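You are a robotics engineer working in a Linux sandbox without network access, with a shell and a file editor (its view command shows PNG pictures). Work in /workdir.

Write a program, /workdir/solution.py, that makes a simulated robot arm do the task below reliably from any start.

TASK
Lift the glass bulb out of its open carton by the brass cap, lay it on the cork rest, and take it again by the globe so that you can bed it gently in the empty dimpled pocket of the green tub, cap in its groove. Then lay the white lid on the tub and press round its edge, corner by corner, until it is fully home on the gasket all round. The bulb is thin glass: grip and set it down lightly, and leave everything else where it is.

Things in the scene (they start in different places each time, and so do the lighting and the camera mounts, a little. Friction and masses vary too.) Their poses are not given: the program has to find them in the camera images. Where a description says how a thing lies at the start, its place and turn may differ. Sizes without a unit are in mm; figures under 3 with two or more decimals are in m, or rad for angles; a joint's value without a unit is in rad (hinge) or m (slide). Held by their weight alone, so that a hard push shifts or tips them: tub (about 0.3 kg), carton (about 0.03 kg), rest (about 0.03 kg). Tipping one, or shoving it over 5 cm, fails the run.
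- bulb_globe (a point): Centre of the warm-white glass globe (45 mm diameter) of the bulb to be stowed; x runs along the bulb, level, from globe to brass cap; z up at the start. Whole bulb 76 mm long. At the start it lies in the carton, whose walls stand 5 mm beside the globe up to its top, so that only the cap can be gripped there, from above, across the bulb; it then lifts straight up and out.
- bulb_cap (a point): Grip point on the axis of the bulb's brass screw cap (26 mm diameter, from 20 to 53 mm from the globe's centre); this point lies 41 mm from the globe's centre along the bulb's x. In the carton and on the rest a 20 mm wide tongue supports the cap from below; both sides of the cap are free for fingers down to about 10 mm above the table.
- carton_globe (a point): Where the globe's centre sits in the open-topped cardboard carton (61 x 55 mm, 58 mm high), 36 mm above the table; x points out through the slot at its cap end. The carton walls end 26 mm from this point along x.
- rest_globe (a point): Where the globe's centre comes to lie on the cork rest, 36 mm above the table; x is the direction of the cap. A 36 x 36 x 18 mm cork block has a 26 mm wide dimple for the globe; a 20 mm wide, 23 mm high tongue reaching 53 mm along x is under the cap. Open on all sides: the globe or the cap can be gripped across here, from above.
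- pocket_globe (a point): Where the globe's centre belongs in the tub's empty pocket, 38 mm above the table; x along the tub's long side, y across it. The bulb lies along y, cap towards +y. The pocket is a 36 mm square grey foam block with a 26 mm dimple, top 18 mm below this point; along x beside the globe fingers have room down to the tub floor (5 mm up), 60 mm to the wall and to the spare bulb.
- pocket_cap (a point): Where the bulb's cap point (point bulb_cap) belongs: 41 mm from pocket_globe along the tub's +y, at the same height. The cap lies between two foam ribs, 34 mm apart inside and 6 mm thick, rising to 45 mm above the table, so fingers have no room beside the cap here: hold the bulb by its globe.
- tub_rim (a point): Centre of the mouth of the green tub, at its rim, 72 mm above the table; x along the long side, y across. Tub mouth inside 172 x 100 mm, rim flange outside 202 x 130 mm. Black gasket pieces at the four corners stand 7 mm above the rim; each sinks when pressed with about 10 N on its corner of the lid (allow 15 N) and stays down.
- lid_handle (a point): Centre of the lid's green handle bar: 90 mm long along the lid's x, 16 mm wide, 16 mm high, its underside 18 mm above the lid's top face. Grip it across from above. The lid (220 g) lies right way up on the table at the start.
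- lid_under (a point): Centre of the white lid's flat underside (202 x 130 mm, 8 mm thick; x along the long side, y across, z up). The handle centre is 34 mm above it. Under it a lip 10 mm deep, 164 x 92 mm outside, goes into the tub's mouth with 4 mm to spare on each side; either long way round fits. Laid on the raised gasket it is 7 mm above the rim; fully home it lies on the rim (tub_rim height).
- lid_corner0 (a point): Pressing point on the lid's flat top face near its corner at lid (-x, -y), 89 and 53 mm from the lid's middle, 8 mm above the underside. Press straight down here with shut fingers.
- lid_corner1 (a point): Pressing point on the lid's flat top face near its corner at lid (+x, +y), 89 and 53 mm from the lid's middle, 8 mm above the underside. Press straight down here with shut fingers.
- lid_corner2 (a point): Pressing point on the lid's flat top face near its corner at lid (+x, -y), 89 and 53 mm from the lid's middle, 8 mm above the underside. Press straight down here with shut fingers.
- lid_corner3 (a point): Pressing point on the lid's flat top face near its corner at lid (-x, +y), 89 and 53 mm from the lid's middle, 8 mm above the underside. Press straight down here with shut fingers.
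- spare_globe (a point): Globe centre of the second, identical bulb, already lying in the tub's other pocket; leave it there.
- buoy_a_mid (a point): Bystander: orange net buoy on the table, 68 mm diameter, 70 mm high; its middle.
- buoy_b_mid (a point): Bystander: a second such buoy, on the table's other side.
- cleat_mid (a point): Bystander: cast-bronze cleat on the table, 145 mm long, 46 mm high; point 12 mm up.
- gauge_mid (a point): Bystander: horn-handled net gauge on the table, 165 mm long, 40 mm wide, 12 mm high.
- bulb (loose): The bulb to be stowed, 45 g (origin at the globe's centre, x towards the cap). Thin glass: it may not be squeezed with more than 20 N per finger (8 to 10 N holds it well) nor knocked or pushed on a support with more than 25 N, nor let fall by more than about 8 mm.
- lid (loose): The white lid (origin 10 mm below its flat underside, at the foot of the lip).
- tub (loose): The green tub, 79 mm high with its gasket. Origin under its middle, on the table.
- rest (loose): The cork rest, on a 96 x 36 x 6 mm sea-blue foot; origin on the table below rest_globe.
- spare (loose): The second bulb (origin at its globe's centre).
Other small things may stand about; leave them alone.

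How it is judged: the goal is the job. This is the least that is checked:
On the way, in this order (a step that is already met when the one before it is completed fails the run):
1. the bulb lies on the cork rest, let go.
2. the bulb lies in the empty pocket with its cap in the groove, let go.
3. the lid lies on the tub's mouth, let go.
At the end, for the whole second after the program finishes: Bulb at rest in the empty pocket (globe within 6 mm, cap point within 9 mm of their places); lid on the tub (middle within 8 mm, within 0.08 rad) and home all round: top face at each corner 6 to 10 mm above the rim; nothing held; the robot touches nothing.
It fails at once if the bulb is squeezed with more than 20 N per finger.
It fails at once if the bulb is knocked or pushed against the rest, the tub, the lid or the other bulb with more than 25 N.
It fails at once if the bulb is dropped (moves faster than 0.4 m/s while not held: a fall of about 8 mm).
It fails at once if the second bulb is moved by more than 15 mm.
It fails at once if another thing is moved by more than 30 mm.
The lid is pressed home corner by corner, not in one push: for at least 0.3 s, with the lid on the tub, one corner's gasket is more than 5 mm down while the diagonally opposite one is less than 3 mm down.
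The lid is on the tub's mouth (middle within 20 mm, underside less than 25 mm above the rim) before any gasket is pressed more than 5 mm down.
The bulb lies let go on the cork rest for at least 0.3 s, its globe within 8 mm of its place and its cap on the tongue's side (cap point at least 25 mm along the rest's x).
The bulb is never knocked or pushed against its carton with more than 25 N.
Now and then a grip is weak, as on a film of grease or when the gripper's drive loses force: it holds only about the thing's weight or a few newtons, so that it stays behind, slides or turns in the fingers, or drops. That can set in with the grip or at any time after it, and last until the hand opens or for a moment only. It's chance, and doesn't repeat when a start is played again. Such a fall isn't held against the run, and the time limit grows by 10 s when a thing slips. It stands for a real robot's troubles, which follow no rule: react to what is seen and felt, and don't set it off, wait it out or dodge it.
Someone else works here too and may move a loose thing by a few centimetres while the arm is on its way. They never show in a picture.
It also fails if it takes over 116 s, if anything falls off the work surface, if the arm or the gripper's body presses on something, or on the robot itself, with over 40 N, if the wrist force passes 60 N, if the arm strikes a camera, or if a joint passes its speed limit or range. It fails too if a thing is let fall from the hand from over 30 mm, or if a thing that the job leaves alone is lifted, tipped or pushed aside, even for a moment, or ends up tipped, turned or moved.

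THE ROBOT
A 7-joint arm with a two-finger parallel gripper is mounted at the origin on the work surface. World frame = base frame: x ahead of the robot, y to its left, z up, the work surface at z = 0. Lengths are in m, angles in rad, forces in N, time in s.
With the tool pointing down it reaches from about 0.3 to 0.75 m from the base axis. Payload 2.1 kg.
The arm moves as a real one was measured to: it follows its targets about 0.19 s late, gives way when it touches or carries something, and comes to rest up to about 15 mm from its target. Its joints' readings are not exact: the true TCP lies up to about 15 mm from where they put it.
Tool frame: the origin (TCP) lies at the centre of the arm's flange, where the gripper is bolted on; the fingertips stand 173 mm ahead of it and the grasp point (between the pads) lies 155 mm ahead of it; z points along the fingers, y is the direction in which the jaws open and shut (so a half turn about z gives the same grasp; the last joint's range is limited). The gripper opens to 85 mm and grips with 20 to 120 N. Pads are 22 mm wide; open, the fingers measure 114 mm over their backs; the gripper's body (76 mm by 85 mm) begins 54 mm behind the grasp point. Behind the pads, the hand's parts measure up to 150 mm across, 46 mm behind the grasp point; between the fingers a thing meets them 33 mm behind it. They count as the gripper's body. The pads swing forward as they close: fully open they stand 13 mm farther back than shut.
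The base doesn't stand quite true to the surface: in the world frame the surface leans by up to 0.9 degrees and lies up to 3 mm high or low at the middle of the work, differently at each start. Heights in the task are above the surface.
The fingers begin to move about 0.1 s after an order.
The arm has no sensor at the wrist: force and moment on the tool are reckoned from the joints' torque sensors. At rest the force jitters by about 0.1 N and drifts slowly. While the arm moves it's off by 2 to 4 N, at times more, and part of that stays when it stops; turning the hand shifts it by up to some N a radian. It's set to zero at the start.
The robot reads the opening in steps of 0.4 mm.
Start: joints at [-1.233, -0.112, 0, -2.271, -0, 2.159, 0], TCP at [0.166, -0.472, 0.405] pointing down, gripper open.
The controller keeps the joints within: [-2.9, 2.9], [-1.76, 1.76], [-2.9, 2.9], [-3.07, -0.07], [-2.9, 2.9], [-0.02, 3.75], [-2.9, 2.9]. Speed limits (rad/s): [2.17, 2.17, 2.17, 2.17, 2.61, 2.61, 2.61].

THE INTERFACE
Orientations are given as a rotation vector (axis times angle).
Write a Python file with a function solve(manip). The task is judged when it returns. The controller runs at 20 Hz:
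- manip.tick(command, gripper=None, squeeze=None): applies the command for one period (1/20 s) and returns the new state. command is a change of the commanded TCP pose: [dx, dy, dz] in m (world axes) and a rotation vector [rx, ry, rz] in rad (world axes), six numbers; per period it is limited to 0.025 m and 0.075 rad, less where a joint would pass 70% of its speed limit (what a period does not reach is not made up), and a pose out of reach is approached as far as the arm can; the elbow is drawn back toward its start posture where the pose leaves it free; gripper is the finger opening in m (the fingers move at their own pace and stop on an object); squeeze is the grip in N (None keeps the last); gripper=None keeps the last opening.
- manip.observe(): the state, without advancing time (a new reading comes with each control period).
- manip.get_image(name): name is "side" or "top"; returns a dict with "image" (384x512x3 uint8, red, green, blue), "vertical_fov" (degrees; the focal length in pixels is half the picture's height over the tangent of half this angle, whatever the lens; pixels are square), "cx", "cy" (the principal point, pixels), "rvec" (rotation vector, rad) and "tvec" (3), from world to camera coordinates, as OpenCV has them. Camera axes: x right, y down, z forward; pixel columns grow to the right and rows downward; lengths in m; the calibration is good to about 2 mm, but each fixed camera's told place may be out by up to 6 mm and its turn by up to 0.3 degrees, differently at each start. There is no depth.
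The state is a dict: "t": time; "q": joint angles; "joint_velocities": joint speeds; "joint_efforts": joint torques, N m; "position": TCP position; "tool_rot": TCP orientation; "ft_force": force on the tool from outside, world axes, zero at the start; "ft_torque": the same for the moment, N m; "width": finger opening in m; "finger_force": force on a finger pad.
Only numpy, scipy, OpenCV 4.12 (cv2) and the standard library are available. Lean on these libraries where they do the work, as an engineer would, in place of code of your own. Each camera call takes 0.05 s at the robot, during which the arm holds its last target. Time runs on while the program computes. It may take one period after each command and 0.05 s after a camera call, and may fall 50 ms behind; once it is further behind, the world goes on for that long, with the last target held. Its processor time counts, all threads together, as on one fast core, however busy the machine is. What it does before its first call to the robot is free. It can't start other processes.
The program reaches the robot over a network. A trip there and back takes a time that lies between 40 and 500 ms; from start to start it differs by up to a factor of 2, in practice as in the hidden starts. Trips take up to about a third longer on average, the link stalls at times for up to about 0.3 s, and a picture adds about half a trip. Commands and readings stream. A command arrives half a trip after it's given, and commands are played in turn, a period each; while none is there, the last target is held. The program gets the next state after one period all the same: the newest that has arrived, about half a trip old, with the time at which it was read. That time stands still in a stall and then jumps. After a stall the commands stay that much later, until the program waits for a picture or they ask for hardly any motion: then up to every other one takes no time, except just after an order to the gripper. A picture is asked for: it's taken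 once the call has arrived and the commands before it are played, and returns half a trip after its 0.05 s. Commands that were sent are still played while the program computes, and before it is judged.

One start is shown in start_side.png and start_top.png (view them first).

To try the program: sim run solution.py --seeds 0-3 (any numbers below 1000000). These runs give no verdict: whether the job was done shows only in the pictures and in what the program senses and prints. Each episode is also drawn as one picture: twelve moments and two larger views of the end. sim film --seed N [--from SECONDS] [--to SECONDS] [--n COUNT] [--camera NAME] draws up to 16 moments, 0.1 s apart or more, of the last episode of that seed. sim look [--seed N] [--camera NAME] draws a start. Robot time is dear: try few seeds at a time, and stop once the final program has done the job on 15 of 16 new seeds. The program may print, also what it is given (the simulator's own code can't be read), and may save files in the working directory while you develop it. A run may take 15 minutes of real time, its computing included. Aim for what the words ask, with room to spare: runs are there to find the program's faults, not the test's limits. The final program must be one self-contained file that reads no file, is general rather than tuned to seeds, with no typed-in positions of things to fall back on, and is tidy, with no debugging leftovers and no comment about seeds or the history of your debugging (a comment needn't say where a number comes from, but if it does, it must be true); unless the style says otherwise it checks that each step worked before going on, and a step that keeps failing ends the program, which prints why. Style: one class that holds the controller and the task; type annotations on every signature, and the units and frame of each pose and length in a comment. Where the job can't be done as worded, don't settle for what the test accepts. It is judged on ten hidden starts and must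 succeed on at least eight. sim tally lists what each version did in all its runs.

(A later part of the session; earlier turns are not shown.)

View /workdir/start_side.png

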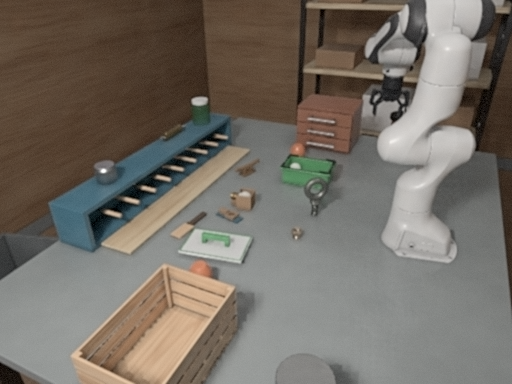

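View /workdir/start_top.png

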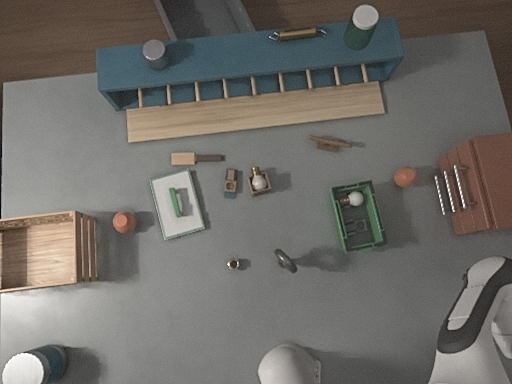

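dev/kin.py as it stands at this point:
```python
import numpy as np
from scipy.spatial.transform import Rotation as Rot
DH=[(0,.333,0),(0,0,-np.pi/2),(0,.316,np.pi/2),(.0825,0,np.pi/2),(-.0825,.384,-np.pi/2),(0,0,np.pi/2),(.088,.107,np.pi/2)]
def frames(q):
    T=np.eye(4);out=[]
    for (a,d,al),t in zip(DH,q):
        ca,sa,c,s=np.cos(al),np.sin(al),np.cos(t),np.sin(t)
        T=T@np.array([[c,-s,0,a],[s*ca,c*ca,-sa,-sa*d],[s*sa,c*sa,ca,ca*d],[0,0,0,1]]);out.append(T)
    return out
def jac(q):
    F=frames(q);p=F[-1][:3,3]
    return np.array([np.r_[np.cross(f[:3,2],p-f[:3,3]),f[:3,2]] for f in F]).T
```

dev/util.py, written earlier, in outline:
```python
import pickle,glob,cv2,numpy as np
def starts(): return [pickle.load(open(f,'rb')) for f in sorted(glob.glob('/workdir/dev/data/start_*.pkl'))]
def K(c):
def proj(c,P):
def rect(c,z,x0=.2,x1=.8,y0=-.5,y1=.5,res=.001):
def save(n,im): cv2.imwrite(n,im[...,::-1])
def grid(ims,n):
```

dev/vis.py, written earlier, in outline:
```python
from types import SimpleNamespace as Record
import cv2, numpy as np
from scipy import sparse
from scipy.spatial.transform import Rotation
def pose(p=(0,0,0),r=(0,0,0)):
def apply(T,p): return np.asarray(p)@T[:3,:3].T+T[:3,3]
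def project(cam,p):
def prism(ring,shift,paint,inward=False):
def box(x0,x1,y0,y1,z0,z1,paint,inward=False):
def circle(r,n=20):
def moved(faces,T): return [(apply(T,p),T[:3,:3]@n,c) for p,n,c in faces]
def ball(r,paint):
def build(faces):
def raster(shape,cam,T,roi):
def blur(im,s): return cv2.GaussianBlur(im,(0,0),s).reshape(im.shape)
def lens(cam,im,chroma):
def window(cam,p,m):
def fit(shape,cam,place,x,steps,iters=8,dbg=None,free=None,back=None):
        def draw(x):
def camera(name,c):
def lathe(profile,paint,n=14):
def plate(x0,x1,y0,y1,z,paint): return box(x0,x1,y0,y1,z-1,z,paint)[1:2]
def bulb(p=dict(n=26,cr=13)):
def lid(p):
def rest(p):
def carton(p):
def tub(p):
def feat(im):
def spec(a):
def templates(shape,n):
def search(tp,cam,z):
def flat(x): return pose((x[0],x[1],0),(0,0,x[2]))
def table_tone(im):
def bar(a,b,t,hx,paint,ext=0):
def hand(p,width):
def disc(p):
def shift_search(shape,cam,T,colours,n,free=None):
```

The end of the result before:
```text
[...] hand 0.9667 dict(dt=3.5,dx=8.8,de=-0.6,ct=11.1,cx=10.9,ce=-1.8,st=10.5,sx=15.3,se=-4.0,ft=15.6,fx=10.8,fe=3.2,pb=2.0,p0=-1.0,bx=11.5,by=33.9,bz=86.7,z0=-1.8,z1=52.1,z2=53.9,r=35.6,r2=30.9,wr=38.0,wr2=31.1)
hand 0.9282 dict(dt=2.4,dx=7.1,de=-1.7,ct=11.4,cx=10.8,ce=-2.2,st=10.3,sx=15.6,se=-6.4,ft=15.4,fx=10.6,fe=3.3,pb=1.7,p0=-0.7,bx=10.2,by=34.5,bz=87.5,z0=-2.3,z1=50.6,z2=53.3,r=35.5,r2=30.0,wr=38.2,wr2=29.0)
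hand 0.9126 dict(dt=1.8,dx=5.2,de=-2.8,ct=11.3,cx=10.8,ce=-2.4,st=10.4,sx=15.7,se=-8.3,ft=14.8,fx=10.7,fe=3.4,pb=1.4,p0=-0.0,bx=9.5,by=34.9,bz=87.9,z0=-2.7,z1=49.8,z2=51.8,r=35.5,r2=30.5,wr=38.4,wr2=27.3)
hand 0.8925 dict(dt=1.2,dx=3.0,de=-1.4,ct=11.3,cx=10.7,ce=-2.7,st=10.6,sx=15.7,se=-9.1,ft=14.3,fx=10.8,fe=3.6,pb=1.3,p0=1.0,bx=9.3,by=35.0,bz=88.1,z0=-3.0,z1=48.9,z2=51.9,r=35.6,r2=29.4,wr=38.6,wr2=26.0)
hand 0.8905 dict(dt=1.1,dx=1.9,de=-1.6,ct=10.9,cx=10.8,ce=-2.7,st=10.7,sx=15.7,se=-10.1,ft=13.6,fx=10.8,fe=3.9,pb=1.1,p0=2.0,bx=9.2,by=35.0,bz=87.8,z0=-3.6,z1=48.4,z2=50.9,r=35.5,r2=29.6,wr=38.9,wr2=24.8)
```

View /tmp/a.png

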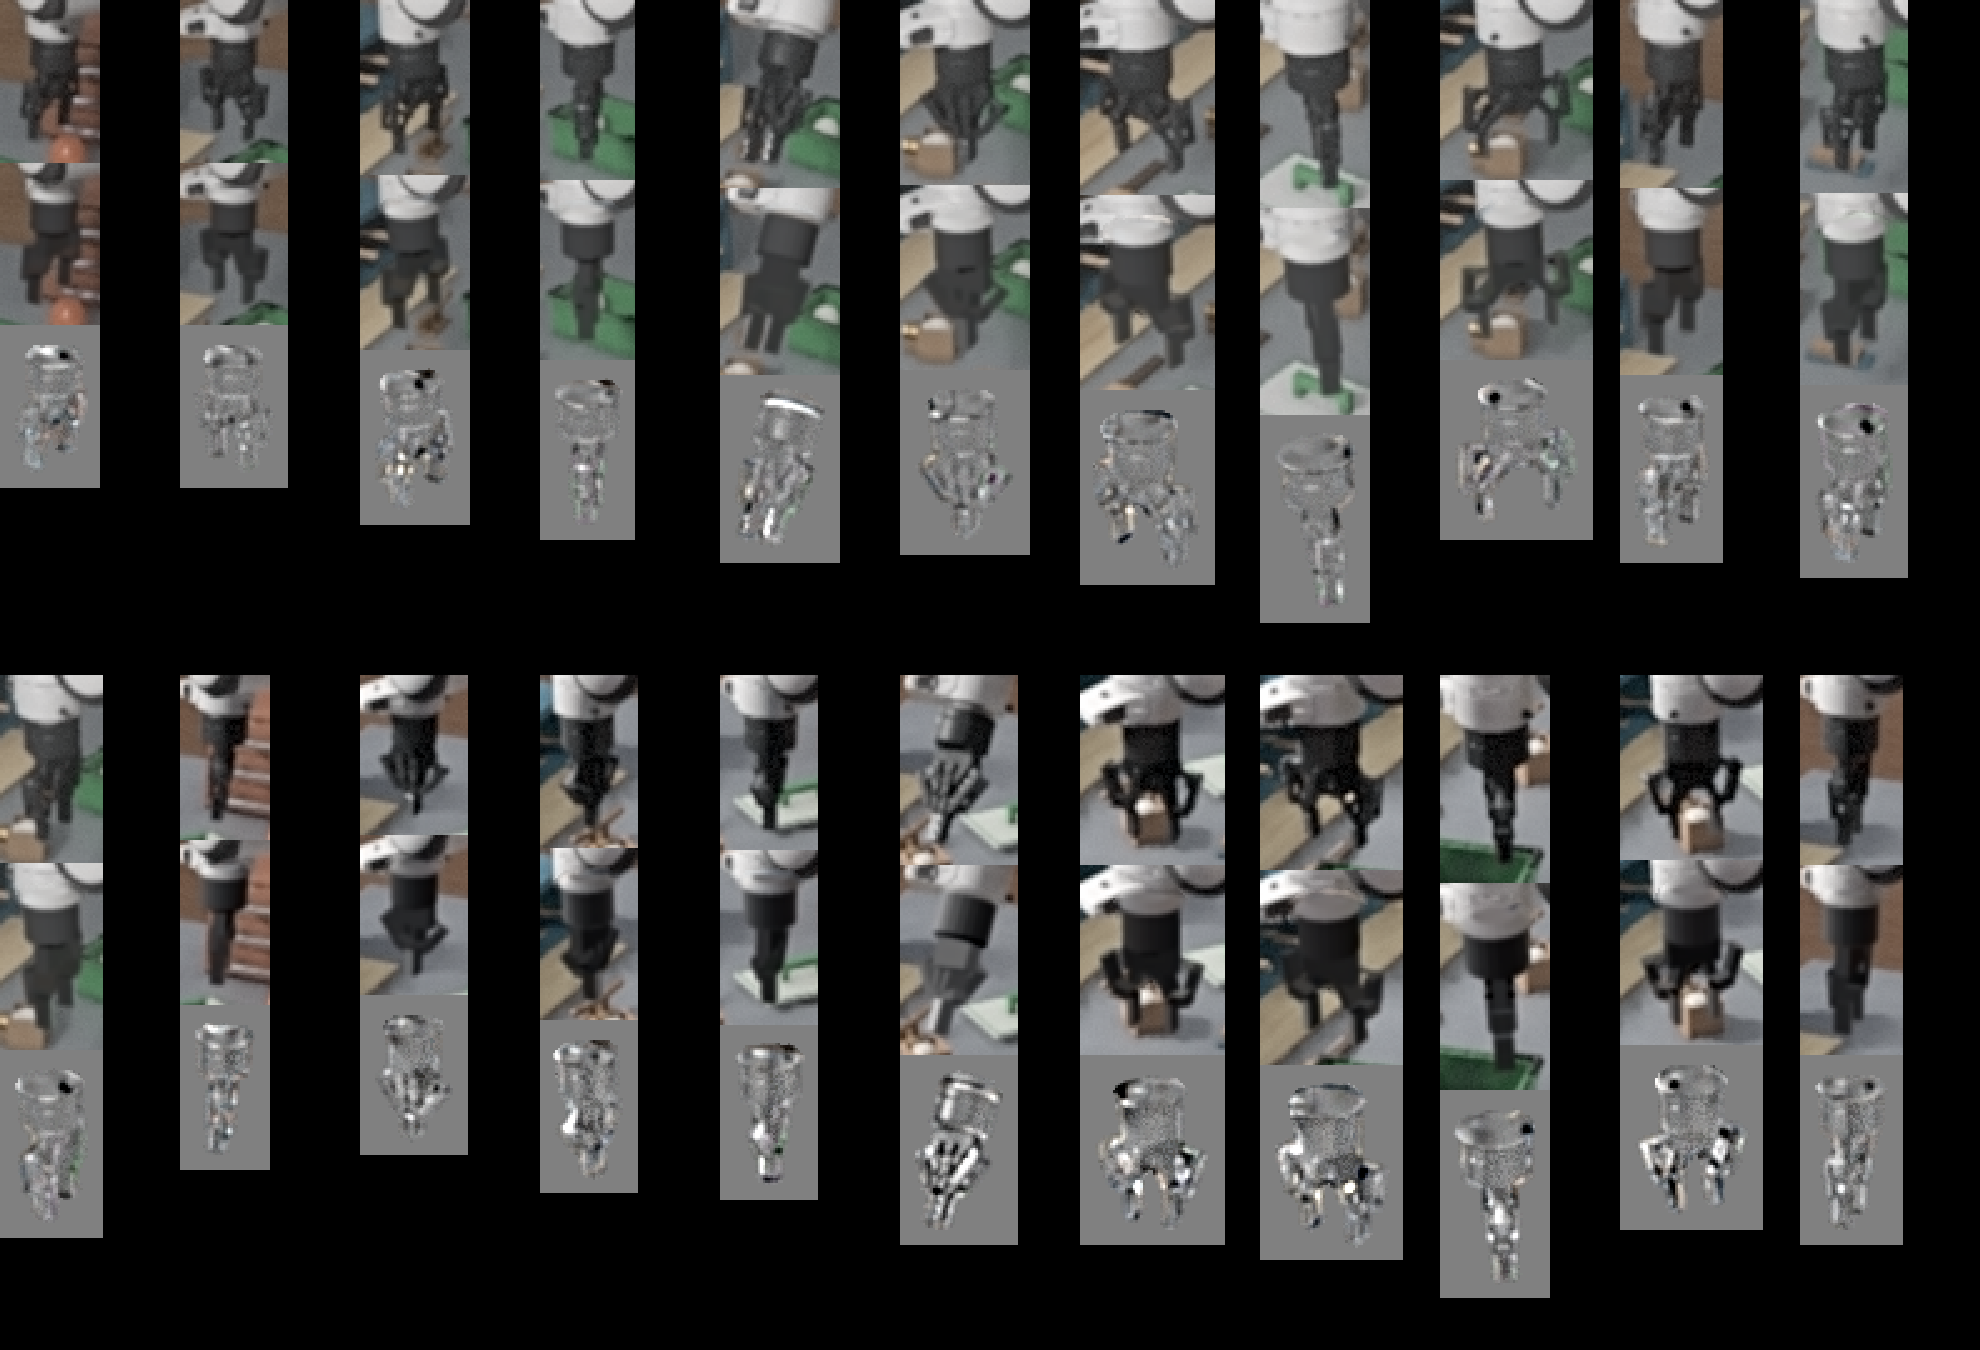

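```bash
cd /workdir/dev; cat >> vis.py <<'E'
P['hand']=dict(dt=6,dx=9,de=0,ct=11,cx=11,ce=-2,st=10.5,sx=15.5,se=-4,ft=15,fx=11,fe=3.3,pb=2,p0=-1,bx=11.5,by=34,bz=87,z0=-1.8,z1=52,z2=54,r=35.6,r2=30,wr=38,wr2=31)
def wrist(q): return frames(np.r_[q[:6],0])[-1]
from kin import frames
E
cat > v5.py <<'E'
from util import *
from vis import *
np.set_printoptions(precision=2,suppress=True,linewidth=200)
views=[]
for f in sorted(glob.glob('probe2_*.pkl')):
    for im in pickle.load(open(f,'rb'))[1][1:]:
        cam=camera('top',im['top']);T=wrist(im['s1']['q'])
        c=project(cam,apply(T,[0,0,-.19]))
        if not(25<c[0]<487): continue
        d,v=shift_search(build(disc(P['disc'])),cam,T,COL,12)
        T=T@pose((0,0,-.187));views.append([cam,across(cam,T),d*1.])
names=['a','b','t'];v=np.array([38,38,0.])
mk=lambda v:build(disc(dict(a=v[0],b=v[1],t=v[2],x=0,h=0)))
for rnd in range(12):
    Hs=np.eye(3)*.1;gs=np.zeros(3);dbg=[];costs=[]
    for V in views:
        cam,pl,x=V;r=fit(mk(v),cam,pl,x,[.5,.5],8,dbg);V[2]=r.x;costs.append(r.cost)
        r=fit(None,cam,lambda x:(mk(x[2:]),pl(x[:2])),np.r_[r.x,v],[.5,.5,1,1,4],1);H,g=r.H,r.g;Ki=H[2:,:2]@np.linalg.inv(H[:2,:2]);Hs+=H[2:,2:]-Ki@H[:2,2:];gs+=g[2:]-Ki@g[:2]
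    v+=np.clip(1.4*np.linalg.solve(Hs,gs),-2,2)*[1,1,4];print(v,np.mean(costs))
pad=lambda x:cv2.resize(cv2.copyMakeBorder(x,0,max(0,180-x.shape[0]),0,max(0,60-x.shape[1]),0)[:180,:60],None,fx=2.5,fy=2.5,interpolation=0)
save('/tmp/a.png',grid([pad(d) for d in dbg[:26]],13))
E
OMP_NUM_THREADS=1 python3 v5.py
```

View /tmp/a.png

```text
[36.41 36.54  0.22] 1.6834829
[35.63 35.25 -3.32] 1.5627003
[35.13 34.29 -8.46] 1.456677
[ 34.79  33.6  -14.26] 1.3457178
[ 34.05  33.22 -18.66] 1.2385659
[ 33.7   33.1  -22.63] 1.1263279
[ 34.22  33.11 -24.67] 1.0655891
[ 34.28  33.1  -24.68] 1.0628959
[ 34.25  33.1  -24.6 ] 1.0625415
[ 34.23  33.1  -24.57] 1.0634664
[ 34.25  33.1  -24.62] 1.0621343
[ 34.26  33.11 -24.65] 1.0639911
```

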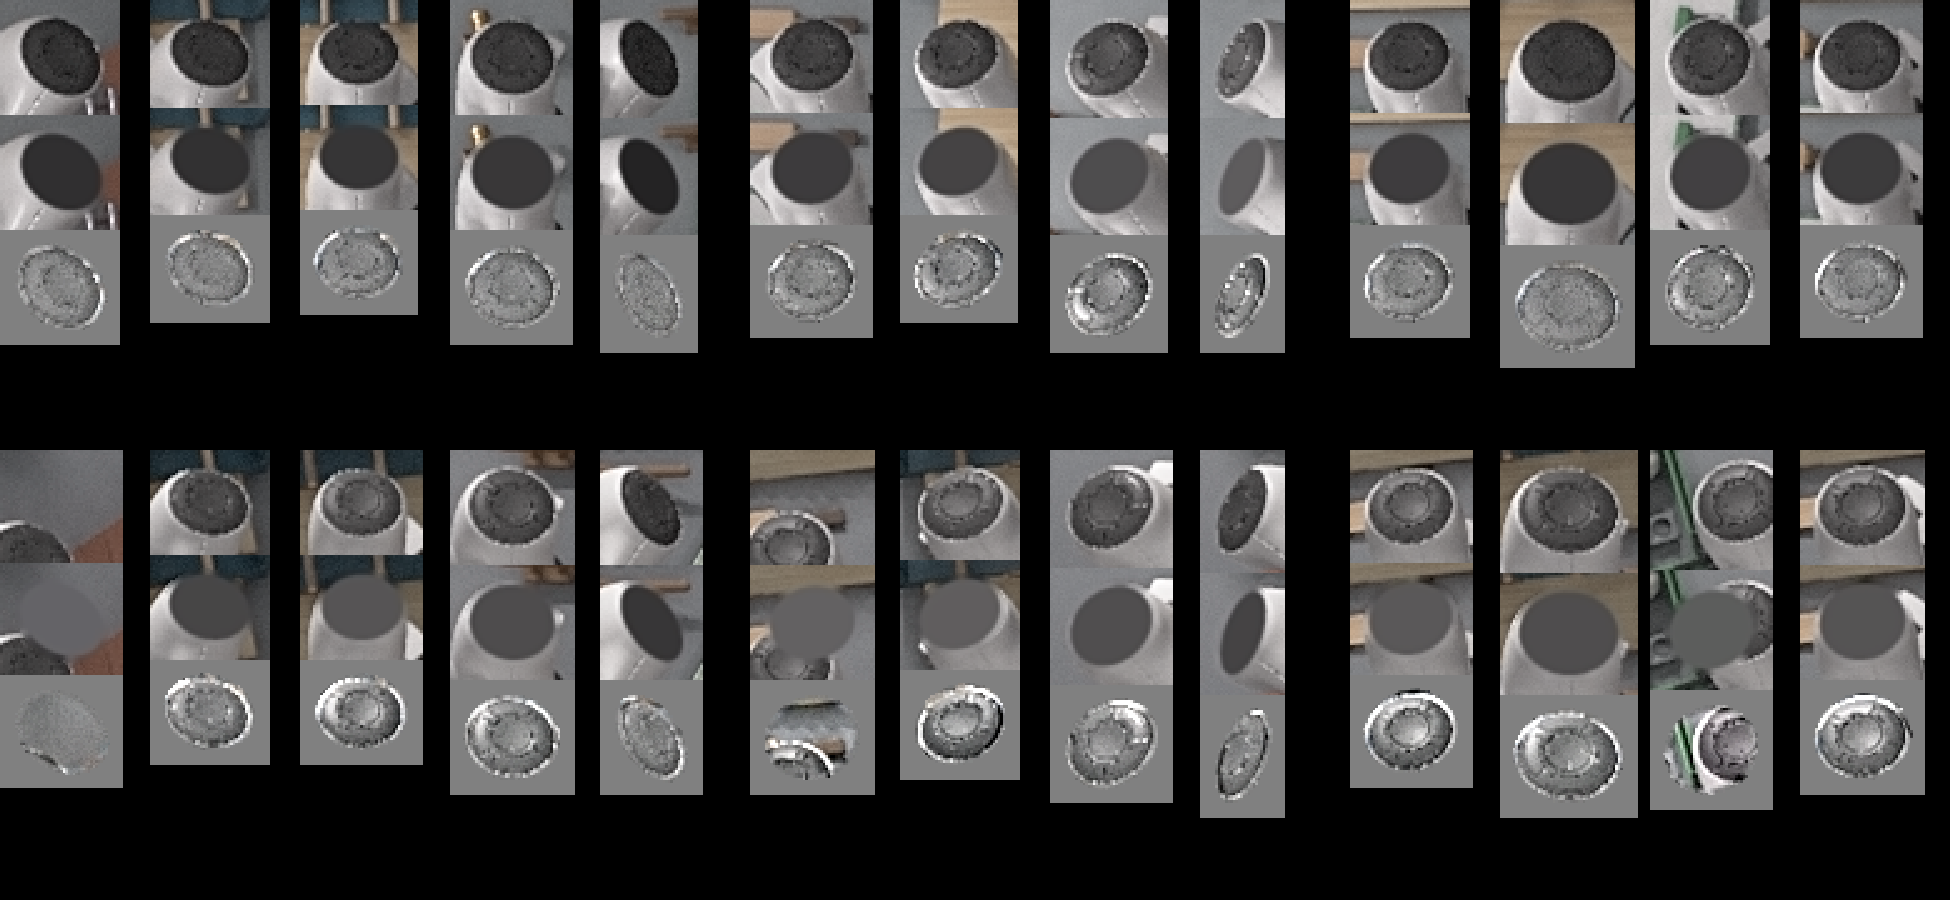

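```bash
cd /workdir/dev; cat >> vis.py <<'E'
def find_ring(cam,pts,n):
    uv=project(cam,pts);t=np.roll(uv,-1,0)-np.roll(uv,1,0);nr=np.c_[t[:,1],-t[:,0]]/np.linalg.norm(t,axis=1)[:,None];nr*=np.sign((nr*(uv-uv.mean(0))).sum())
    L=cv2.cvtColor(cam.image.astype(np.float32),cv2.COLOR_RGB2GRAY)
    def rise(p):
        a,b=[cv2.remap(L,(p+k*nr).astype(np.float32),None,cv2.INTER_CUBIC) for k in(.6,-.6)];return a-b
    sh=np.mgrid[-n:n+1,-n:n+1].reshape(2,-1).T*1.
    s=sh[np.clip(rise(uv+sh[:,None]),-10,30).mean(1).argmax()]
    A=np.c_[nr,np.ones(len(nr))]
    for span in(2,1.2):
        o=np.arange(-span,span+.01,.1);g=rise(uv+s+o[:,None,None]*nr);d=o[g.argmax(0)];w0=np.clip(g.max(0)/30,0,1)**2;w=w0
        for _ in range(5):
            x=np.linalg.lstsq(A*w[:,None],d*w)[0];e=d-A@x;w=w0/np.sqrt(1+(e/.3)**2)
        s=s+x[:2]
    return s,np.mean((np.abs(e)<.5)*w0),x[2],e,nr
E
cat > b1.py <<'E'
from util import *
from vis import *
from scipy.optimize import least_squares
np.set_printoptions(precision=2,suppress=True,linewidth=200)
S=starts();poses=pickle.load(open('poses.pkl','rb'));SH={k:build(MAKE[k](P[k])) for k in MAKE}
KEY=dict(lid=[(-.07,0,.022),(.07,0,.022)],tub=[(-.07,0,.06),(.07,0,.06)],rest=[(0,0,.016)],carton=[(0.005,0,.045)])
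runs=[]
for f in sorted(glob.glob('probe2_*.pkl')):
    ims=pickle.load(open(f,'rb'))[1];i=[i for i,s in enumerate(S) if np.allclose(s['top']['rvec'],ims[0]['top']['rvec'])][0]
    cams={c:camera(c,ims[0][c]) for c in('top','side')};R=Record(cams=cams,obj=[],disc=[],hand=[],x0={})
    for k in MAKE:
        R.x0[k]=poses[i,k,'top']
        for c in cams:
            r=fit(SH[k],cams[c],flat,poses[i,k,c],[.0015,.0015 if c=='top' else .003,.03],10)
            if c=='top' or r.ev>.8: R.obj.append((k,c,project(cams[c],apply(flat(r.x),KEY[k]))))
    for n,im in enumerate(ims[1:]):
        cam=camera('top',im['top']);T=wrist(im['s1']['q'])@pose((0,0,-.187),(0,-.246,0));c=project(cam,T[:3,3])
        if 25<c[0]<487:
            s,q,dr,e,nr=find_ring(cam,apply(T,circle(1,48)*(.0342,.033,0)),18);R.disc.append((im['s1']['q'],c+s,n));print(n,s,'%.2f %.2f'%(q,dr),end='  ')
        cam=camera('side',im['side']);T=frames(im['s']['q'])[-1];sh=build(hand(P['hand'],im['s']['width']))
        d,v=shift_search(sh,cam,T,COL,8);pl=across(cam,T);r=fit(sh,cam,pl,np.r_[d,0],[.5,.5,.02],10,back=ims[0]['side']['image']);print(d,r.x,'%.2f'%r.ev)
        if n!=8: R.hand.append((im['s']['q'],project(cam,apply(pl(r.x),[(0,0,.02),(0,0,.14)])),n))
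    runs.append(R)
pickle.dump(runs,open('meas.pkl','wb'))
E
cat > b2.py <<'E'
from util import *
from vis import *
from scipy.optimize import least_squares
np.set_printoptions(precision=2,suppress=True,linewidth=220)
KEY=dict(lid=[(-.07,0,.022),(.07,0,.022)],tub=[(-.07,0,.06),(.07,0,.06)],rest=[(0,0,.016)],carton=[(0.005,0,.045)])
runs=pickle.load(open('meas.pkl','rb'))
SD=np.r_[[.008]*7,[.003]*3,[.0025]*3,[.003]*3,[.0025]*3,.002,.008,.008,[.05,.05,.05]*4]
def one(R,x,g):
    x=x*SD;cams={}
    for c,v in zip(('top','side'),x[7:19].reshape(2,6)):
        cams[c]=Record(**vars(R.cams[c]));cams[c].T=pose(v[:3],v[3:])@R.cams[c].T
    tb=pose((.5,0,x[19]),(x[20],x[21],0))@pose((-.5,0,0))
    o=[(project(cams[c],apply(tb@flat(R.x0[k]+x[22:].reshape(4,3)[list(KEY).index(k)]),KEY[k]))-uv).ravel() for k,c,uv in R.obj]
    d=[project(cams['top'],apply(wrist(q+x[:7]),g[:3]*1e-3+(0,0,-.187)))-uv for q,uv,n in R.disc]
    h=[(project(cams['side'],apply(frames(q+x[:7])[-1],np.array([(0,0,.02),(0,0,.14)])+(0,0,g[3]*1e-3)))-uv).ravel() for q,uv,n in R.hand]
    return np.concatenate(o),np.array(d),np.array(h)
def res(X):
    out=[X[:4]/10]
    for R,x in zip(runs,X[4:].reshape(len(runs),-1)):
        o,d,h=one(R,x,X[:4]);out+=[x,o/.25,d.ravel()/.25,h.ravel()/.3]
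    return np.concatenate(out)
X=least_squares(res,np.zeros(4+len(runs)*len(SD)),loss='soft_l1',f_scale=2).x;print('glob',X[:4])
for R,x in zip(runs,X[4:].reshape(len(runs),-1)):
    o,d,h=one(R,x,X[:4]);print('dq',(x*SD)[:7]*1e3,'cam',(x*SD)[7:22]*1e3);print(' obj',o);print(d.T);print(h.T)
E
export OMP_NUM_THREADS=1; python3 b1.py; python3 b2.py
```

```text
0 [-2.45  4.92] 0.98 -0.09  [-1  2] [-0.01  1.92 -0.01] 0.89
1 [-1.07  5.54] 0.98 -0.15  [0 2] [-0.05  2.31 -0.  ] 0.95
2 [1.25 4.84] 0.85 -0.07  [1 2] [ 0.18  1.86 -0.03] 0.91
3 [1.   3.66] 1.00 -0.07  [0 2] [ 0.48  1.55 -0.01] 0.94
4 [-2.11  4.72] 0.96 -0.06  [0 3] [0.19 3.04 0.  ] 0.92
5 [2.34 3.1 ] 0.98 -0.07  [2 2] [ 0.84  2.   -0.02] 0.94
6 [3.92 3.15] 0.94 -0.11  [1 2] [ 0.97  1.93 -0.02] 0.94
7 [4.24 1.78] 0.92 -0.07  [2 1] [ 1.3   1.54 -0.03] 0.96
8 [5.6  1.97] 0.77 -0.07  [2 3] [ 1.54  3.11 -0.01] 0.91
9 [2.23 3.38] 0.94 -0.12  [2 3] [ 0.9   2.06 -0.01] 0.92
10 [1.37 4.56] 1.00 -0.02  [0 3] [ 0.21  2.17 -0.02] 0.89
11 [2.43 1.97] 0.98 -0.00  [1 2] [ 0.71  1.32 -0.04] 0.93
12 [2.01 3.51] 0.98 -0.10  [2 2] [ 0.58  1.52 -0.04] 0.92
0 [-4.33  5.16] 0.96 -0.15  [-2 -2] [-0.39  0.28 -0.03] 0.95
1 [-2.71  5.92] 0.85 -0.25  [1 1] [0.65 1.4  0.01] 0.95
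2 [-0.83  5.35] 0.87 -0.16  [1 1] [ 0.91  1.32 -0.  ] 0.92
3 [-1.15  4.16] 0.99 -0.08  [1 0] [ 0.82  0.63 -0.02] 0.95
4 [-4.31  5.44] 0.88 -0.17  [ 2 -1] [ 0.85  0.62 -0.  ] 0.86
5 [0.52 3.63] 1.00 -0.01  [2 1] [ 1.2   0.83 -0.01] 0.90
6 [1.91 3.91] 0.82 -0.07  [2 0] [ 1.42  1.11 -0.01] 0.88
7 [2.17 2.63] 0.92 0.04  [ 2 -6] [ 1.58 -2.49 -0.02] 0.87
8 [3.69 2.23] 0.62 0.28  [ 3 -8] [ 2.94 -8.25 -0.08] 0.80
9 [0.36 4.15] 0.93 -0.10  [2 1] [ 1.47  0.69 -0.01] 0.90
10 [-1.01  5.45] 0.92 -0.13  [1 0] [ 0.57  0.89 -0.01] 0.94
11 [0.54 2.83] 1.00 -0.02  [2 1] [ 1.57  0.65 -0.02] 0.94
12 [0.4 3.9] 0.98 -0.06  [2 0] [ 0.89  0.79 -0.03] 0.91
0 [1.04 1.7 ] 0.98 0.19  [-1 -1] [-0.55 -0.85 -0.  ] 0.90
1 [1.58 1.96] 0.98 0.04  [-1 -1] [-0.51 -0.54  0.  ] 0.95
2 [2.3  1.96] 0.88 -0.00  [ 0 -1] [-0.78 -0.58 -0.02] 0.92
3 [2.41 1.32] 0.96 0.08  [ 0 -1] [-0.36 -0.9  -0.02] 0.94
4 [-0.5   2.12] 0.96 0.07  [0 1] [-0.89  0.76  0.  ] 0.91
5 [3.11 1.08] 0.94 0.00  [1 0] [-0.26 -0.55 -0.02] 0.94
6 [3.94 1.26] 0.98 -0.01  [0 0] [-0.41 -0.33 -0.02] 0.95
7 [4.08 0.72] 0.98 -0.04  [ 1 -1] [-0.47 -0.64 -0.04] 0.95
8 [5.84 0.08] 0.82 0.11  [1 0] [ 0.21  0.78 -0.04] 0.90
9 [3.05 1.28] 1.00 0.06  [1 0] [-0.15 -0.43 -0.02] 0.91
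10 [2.35 1.6 ] 0.94 0.10  [0 0] [-0.88 -0.61 -0.02] 0.84
11 [3.34 0.54] 0.99 0.02  [ 0 -1] [-0.12 -0.98 -0.02] 0.92
12 [3.02 1.27] 0.96 -0.00  [1 0] [-0.36 -0.64 -0.02] 0.91
0 [-0.8   1.32] 0.98 0.16  [-3  0] [-1.25  0.49 -0.01] 0.91
1 [0.2  1.58] 0.78 0.12  [-1  0] [-0.76  0.87  0.01] 0.94
2 [1.11 1.62] 0.88 -0.08  [0 0] [-1.22  0.31 -0.01] 0.90
3 [1.15 0.6 ] 1.00 0.13  [-1  0] [-0.72  0.04 -0.02] 0.88
4 [-1.95  1.28] 0.96 0.08  [-1  2] [-1.07  1.62  0.02] 0.92
5 [2.11 0.36] 0.94 0.07  [0 1] [-0.59  0.37 -0.01] 0.93
6 [2.9  0.77] 0.86 -0.10  [-1  0] [-0.89  0.23 -0.01] 0.94
7 [ 3.1  -0.52] 0.94 0.11  [0 0] [-0.65  0.03 -0.03] 0.95
8 [ 4.45 -0.4 ] 0.88 0.27  [8 5] [ 7.83  4.92 -0.  ] 0.66
9 [2.06 0.31] 0.77 0.30  [0 1] [-0.32  0.5  -0.  ] 0.92
10 [1.48 1.34] 0.90 -0.03  [0 1] [-1.13  0.34 -0.  ] 0.82
11 [ 2.36 -0.16] 1.00 0.12  [0 1] [-0.43  0.08 -0.02] 0.93
12 [2.05 0.35] 0.88 0.11  [0 1] [-0.59  0.08 -0.01] 0.92
glob [-0.3   3.25  7.89 -1.68]
dq [-0.7   4.74  0.72 -7.97  2.43 -5.56 -0.  ] cam [-0.59  3.93  2.74  1.53 -0.44  3.48  1.17 -1.76  2.   -2.03 -1.33 -3.15 -0.95  1.04 -0.44]
 obj [ 0.15  0.04 -0.03  0.14 -0.27  0.03  0.04  0.02 -0.08  0.05 -0.01 -0.21 -0.04  0.03 -0.01 -0.13  0.08 -0.03 -0.03  0.11 -0.2   0.02  0.07  0.05]
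[[-0.12  0.06 -0.02 -0.05 -0.03 -0.01 -0.12  0.12 -0.15  0.19  0.03  0.02  0.05]
 [-0.06 -0.19 -0.12  0.06 -0.04  0.08 -0.01  0.02 -0.24  0.03  0.05  0.16 -0.06]]
[[-0.18  0.07  0.19  0.03  0.42 -0.06  0.05 -0.16 -0.09 -0.1   0.18  0.04]
 [-0.12 -0.26  0.19  0.2  -1.23 -0.21  0.22  0.22 -0.22 -0.05  0.13  0.31]
 [-0.04  0.45 -0.14  0.19  1.13 -0.02  0.14 -0.37  0.14  0.04 -0.37 -0.43]
 [ 0.04 -0.11  0.3   0.3  -1.19 -0.16  0.18  0.12 -0.18 -0.01  0.18  0.38]]
dq [ 1.7   3.4   0.47 -6.11  4.   -1.64  0.  ] cam [-2.5   3.3   3.47 -0.47 -1.57  2.31  1.66 -4.48  1.54 -2.36  0.34 -3.8  -2.56  0.56  1.65]
 obj [ 0.1   0.1  -0.1  -0.14 -0.06 -0.06  0.11  0.09  0.    0.09 -0.09 -0.09 -0.03  0.09 -0.07 -0.2  -0.04 -0.12  0.04  0.12]
[[-0.04  0.01  0.14  0.    0.01 -0.02 -0.12  0.08 -0.03  0.08 -0.05  0.04 -0.03]
 [ 0.01 -0.27 -0.08  0.1   0.01  0.08  0.1  -0.03 -0.11 -0.1  -0.03  0.12  0.03]]
[[ 0.5  -0.22 -0.09  0.02  0.1   0.01  0.01  0.02 -0.29 -0.06 -0.25  0.11]
 [ 0.4  -0.39 -0.35 -0.02  0.01 -0.2  -0.07  3.01  0.02 -0.01 -0.26 -0.07]
 [-0.15  0.23  0.22 -0.05  0.47  0.07  0.33 -0.04  0.    0.08 -0.43 -0.37]
 [ 0.53 -0.24 -0.23  0.1   0.01 -0.11  0.    2.88  0.09  0.07 -0.17  0.01]]
dq [-2.01  2.43  3.61 -2.44  2.17 -9.81  0.  ] cam [ 0.37 -0.11 -1.67  0.26  2.98 -0.41 -1.94 -0.88 -0.57  2.25 -0.23 -2.69 -3.05  5.04 -8.03]
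 obj [ 0.05  0.06 -0.03  0.08 -0.1  -0.03 -0.08 -0.04  0.    0.   -0.17 -0.04  0.11 -0.31 -0.    0.06  0.13 -0.03  0.12  0.11 -0.21  0.03]
[[-0.16 -0.01  0.07  0.06 -0.11  0.04 -0.11  0.03 -0.14  0.11  0.21 -0.01 -0.  ]
 [-0.06 -0.1  -0.08 -0.01 -0.14  0.04  0.05 -0.04  0.05 -0.03  0.24 -0.02  0.  ]]
[[-0.13 -0.08  0.23 -0.1   0.45 -0.08  0.14  0.18 -0.19  0.12 -0.05 -0.02]
 [ 0.02 -0.09  0.08  0.2  -1.47 -0.08 -0.06  0.07 -0.16 -0.01  0.2   0.03]
 [ 0.05  0.25  0.07 -0.2   0.9  -0.16  0.26 -0.52 -0.15 -0.08 -0.18 -0.08]
 [ 0.19  0.07  0.22  0.33 -1.33  0.01 -0.    0.1  -0.07  0.11  0.24  0.13]]
dq [-0.66  2.68  1.76 -3.22  7.95 -8.91 -0.  ] cam [-0.38 -2.27 -1.69  0.48  0.19  0.85 -0.84 -2.57  0.46 -0.81 -2.59  0.23 -2.08 12.06 -4.02]
 obj [-0.06 -0.03  0.09 -0.15  0.21  0.1  -0.06  0.03 -0.09  0.    0.03 -0.21  0.04  0.07 -0.09  0.03 -0.01  0.01 -0.01  0.1  -0.08 -0.11 -0.05 -0.01]
[[ 0.02 -0.02  0.09  0.07 -0.21 -0.03 -0.17  0.12  0.13 -0.01  0.06  0.01 -0.04]
 [-0.11 -0.06 -0.16  0.04 -0.07  0.11 -0.11  0.06 -0.12  0.3  -0.02  0.05  0.13]]
[[ 0.09 -0.2   0.32 -0.15  0.28 -0.11  0.21  0.04 -0.34  0.14 -0.21 -0.15]
 [-0.09 -0.42  0.11  0.21 -1.43 -0.15  0.09  0.04 -0.27  0.05 -0.    0.18]
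 [ 0.    0.28  0.29 -0.39  1.02 -0.13  0.19 -0.34 -0.09  0.41 -0.44 -0.15]
 [ 0.1  -0.19  0.31  0.4  -1.27  0.02  0.25  0.14 -0.09  0.23  0.14  0.34]]
```

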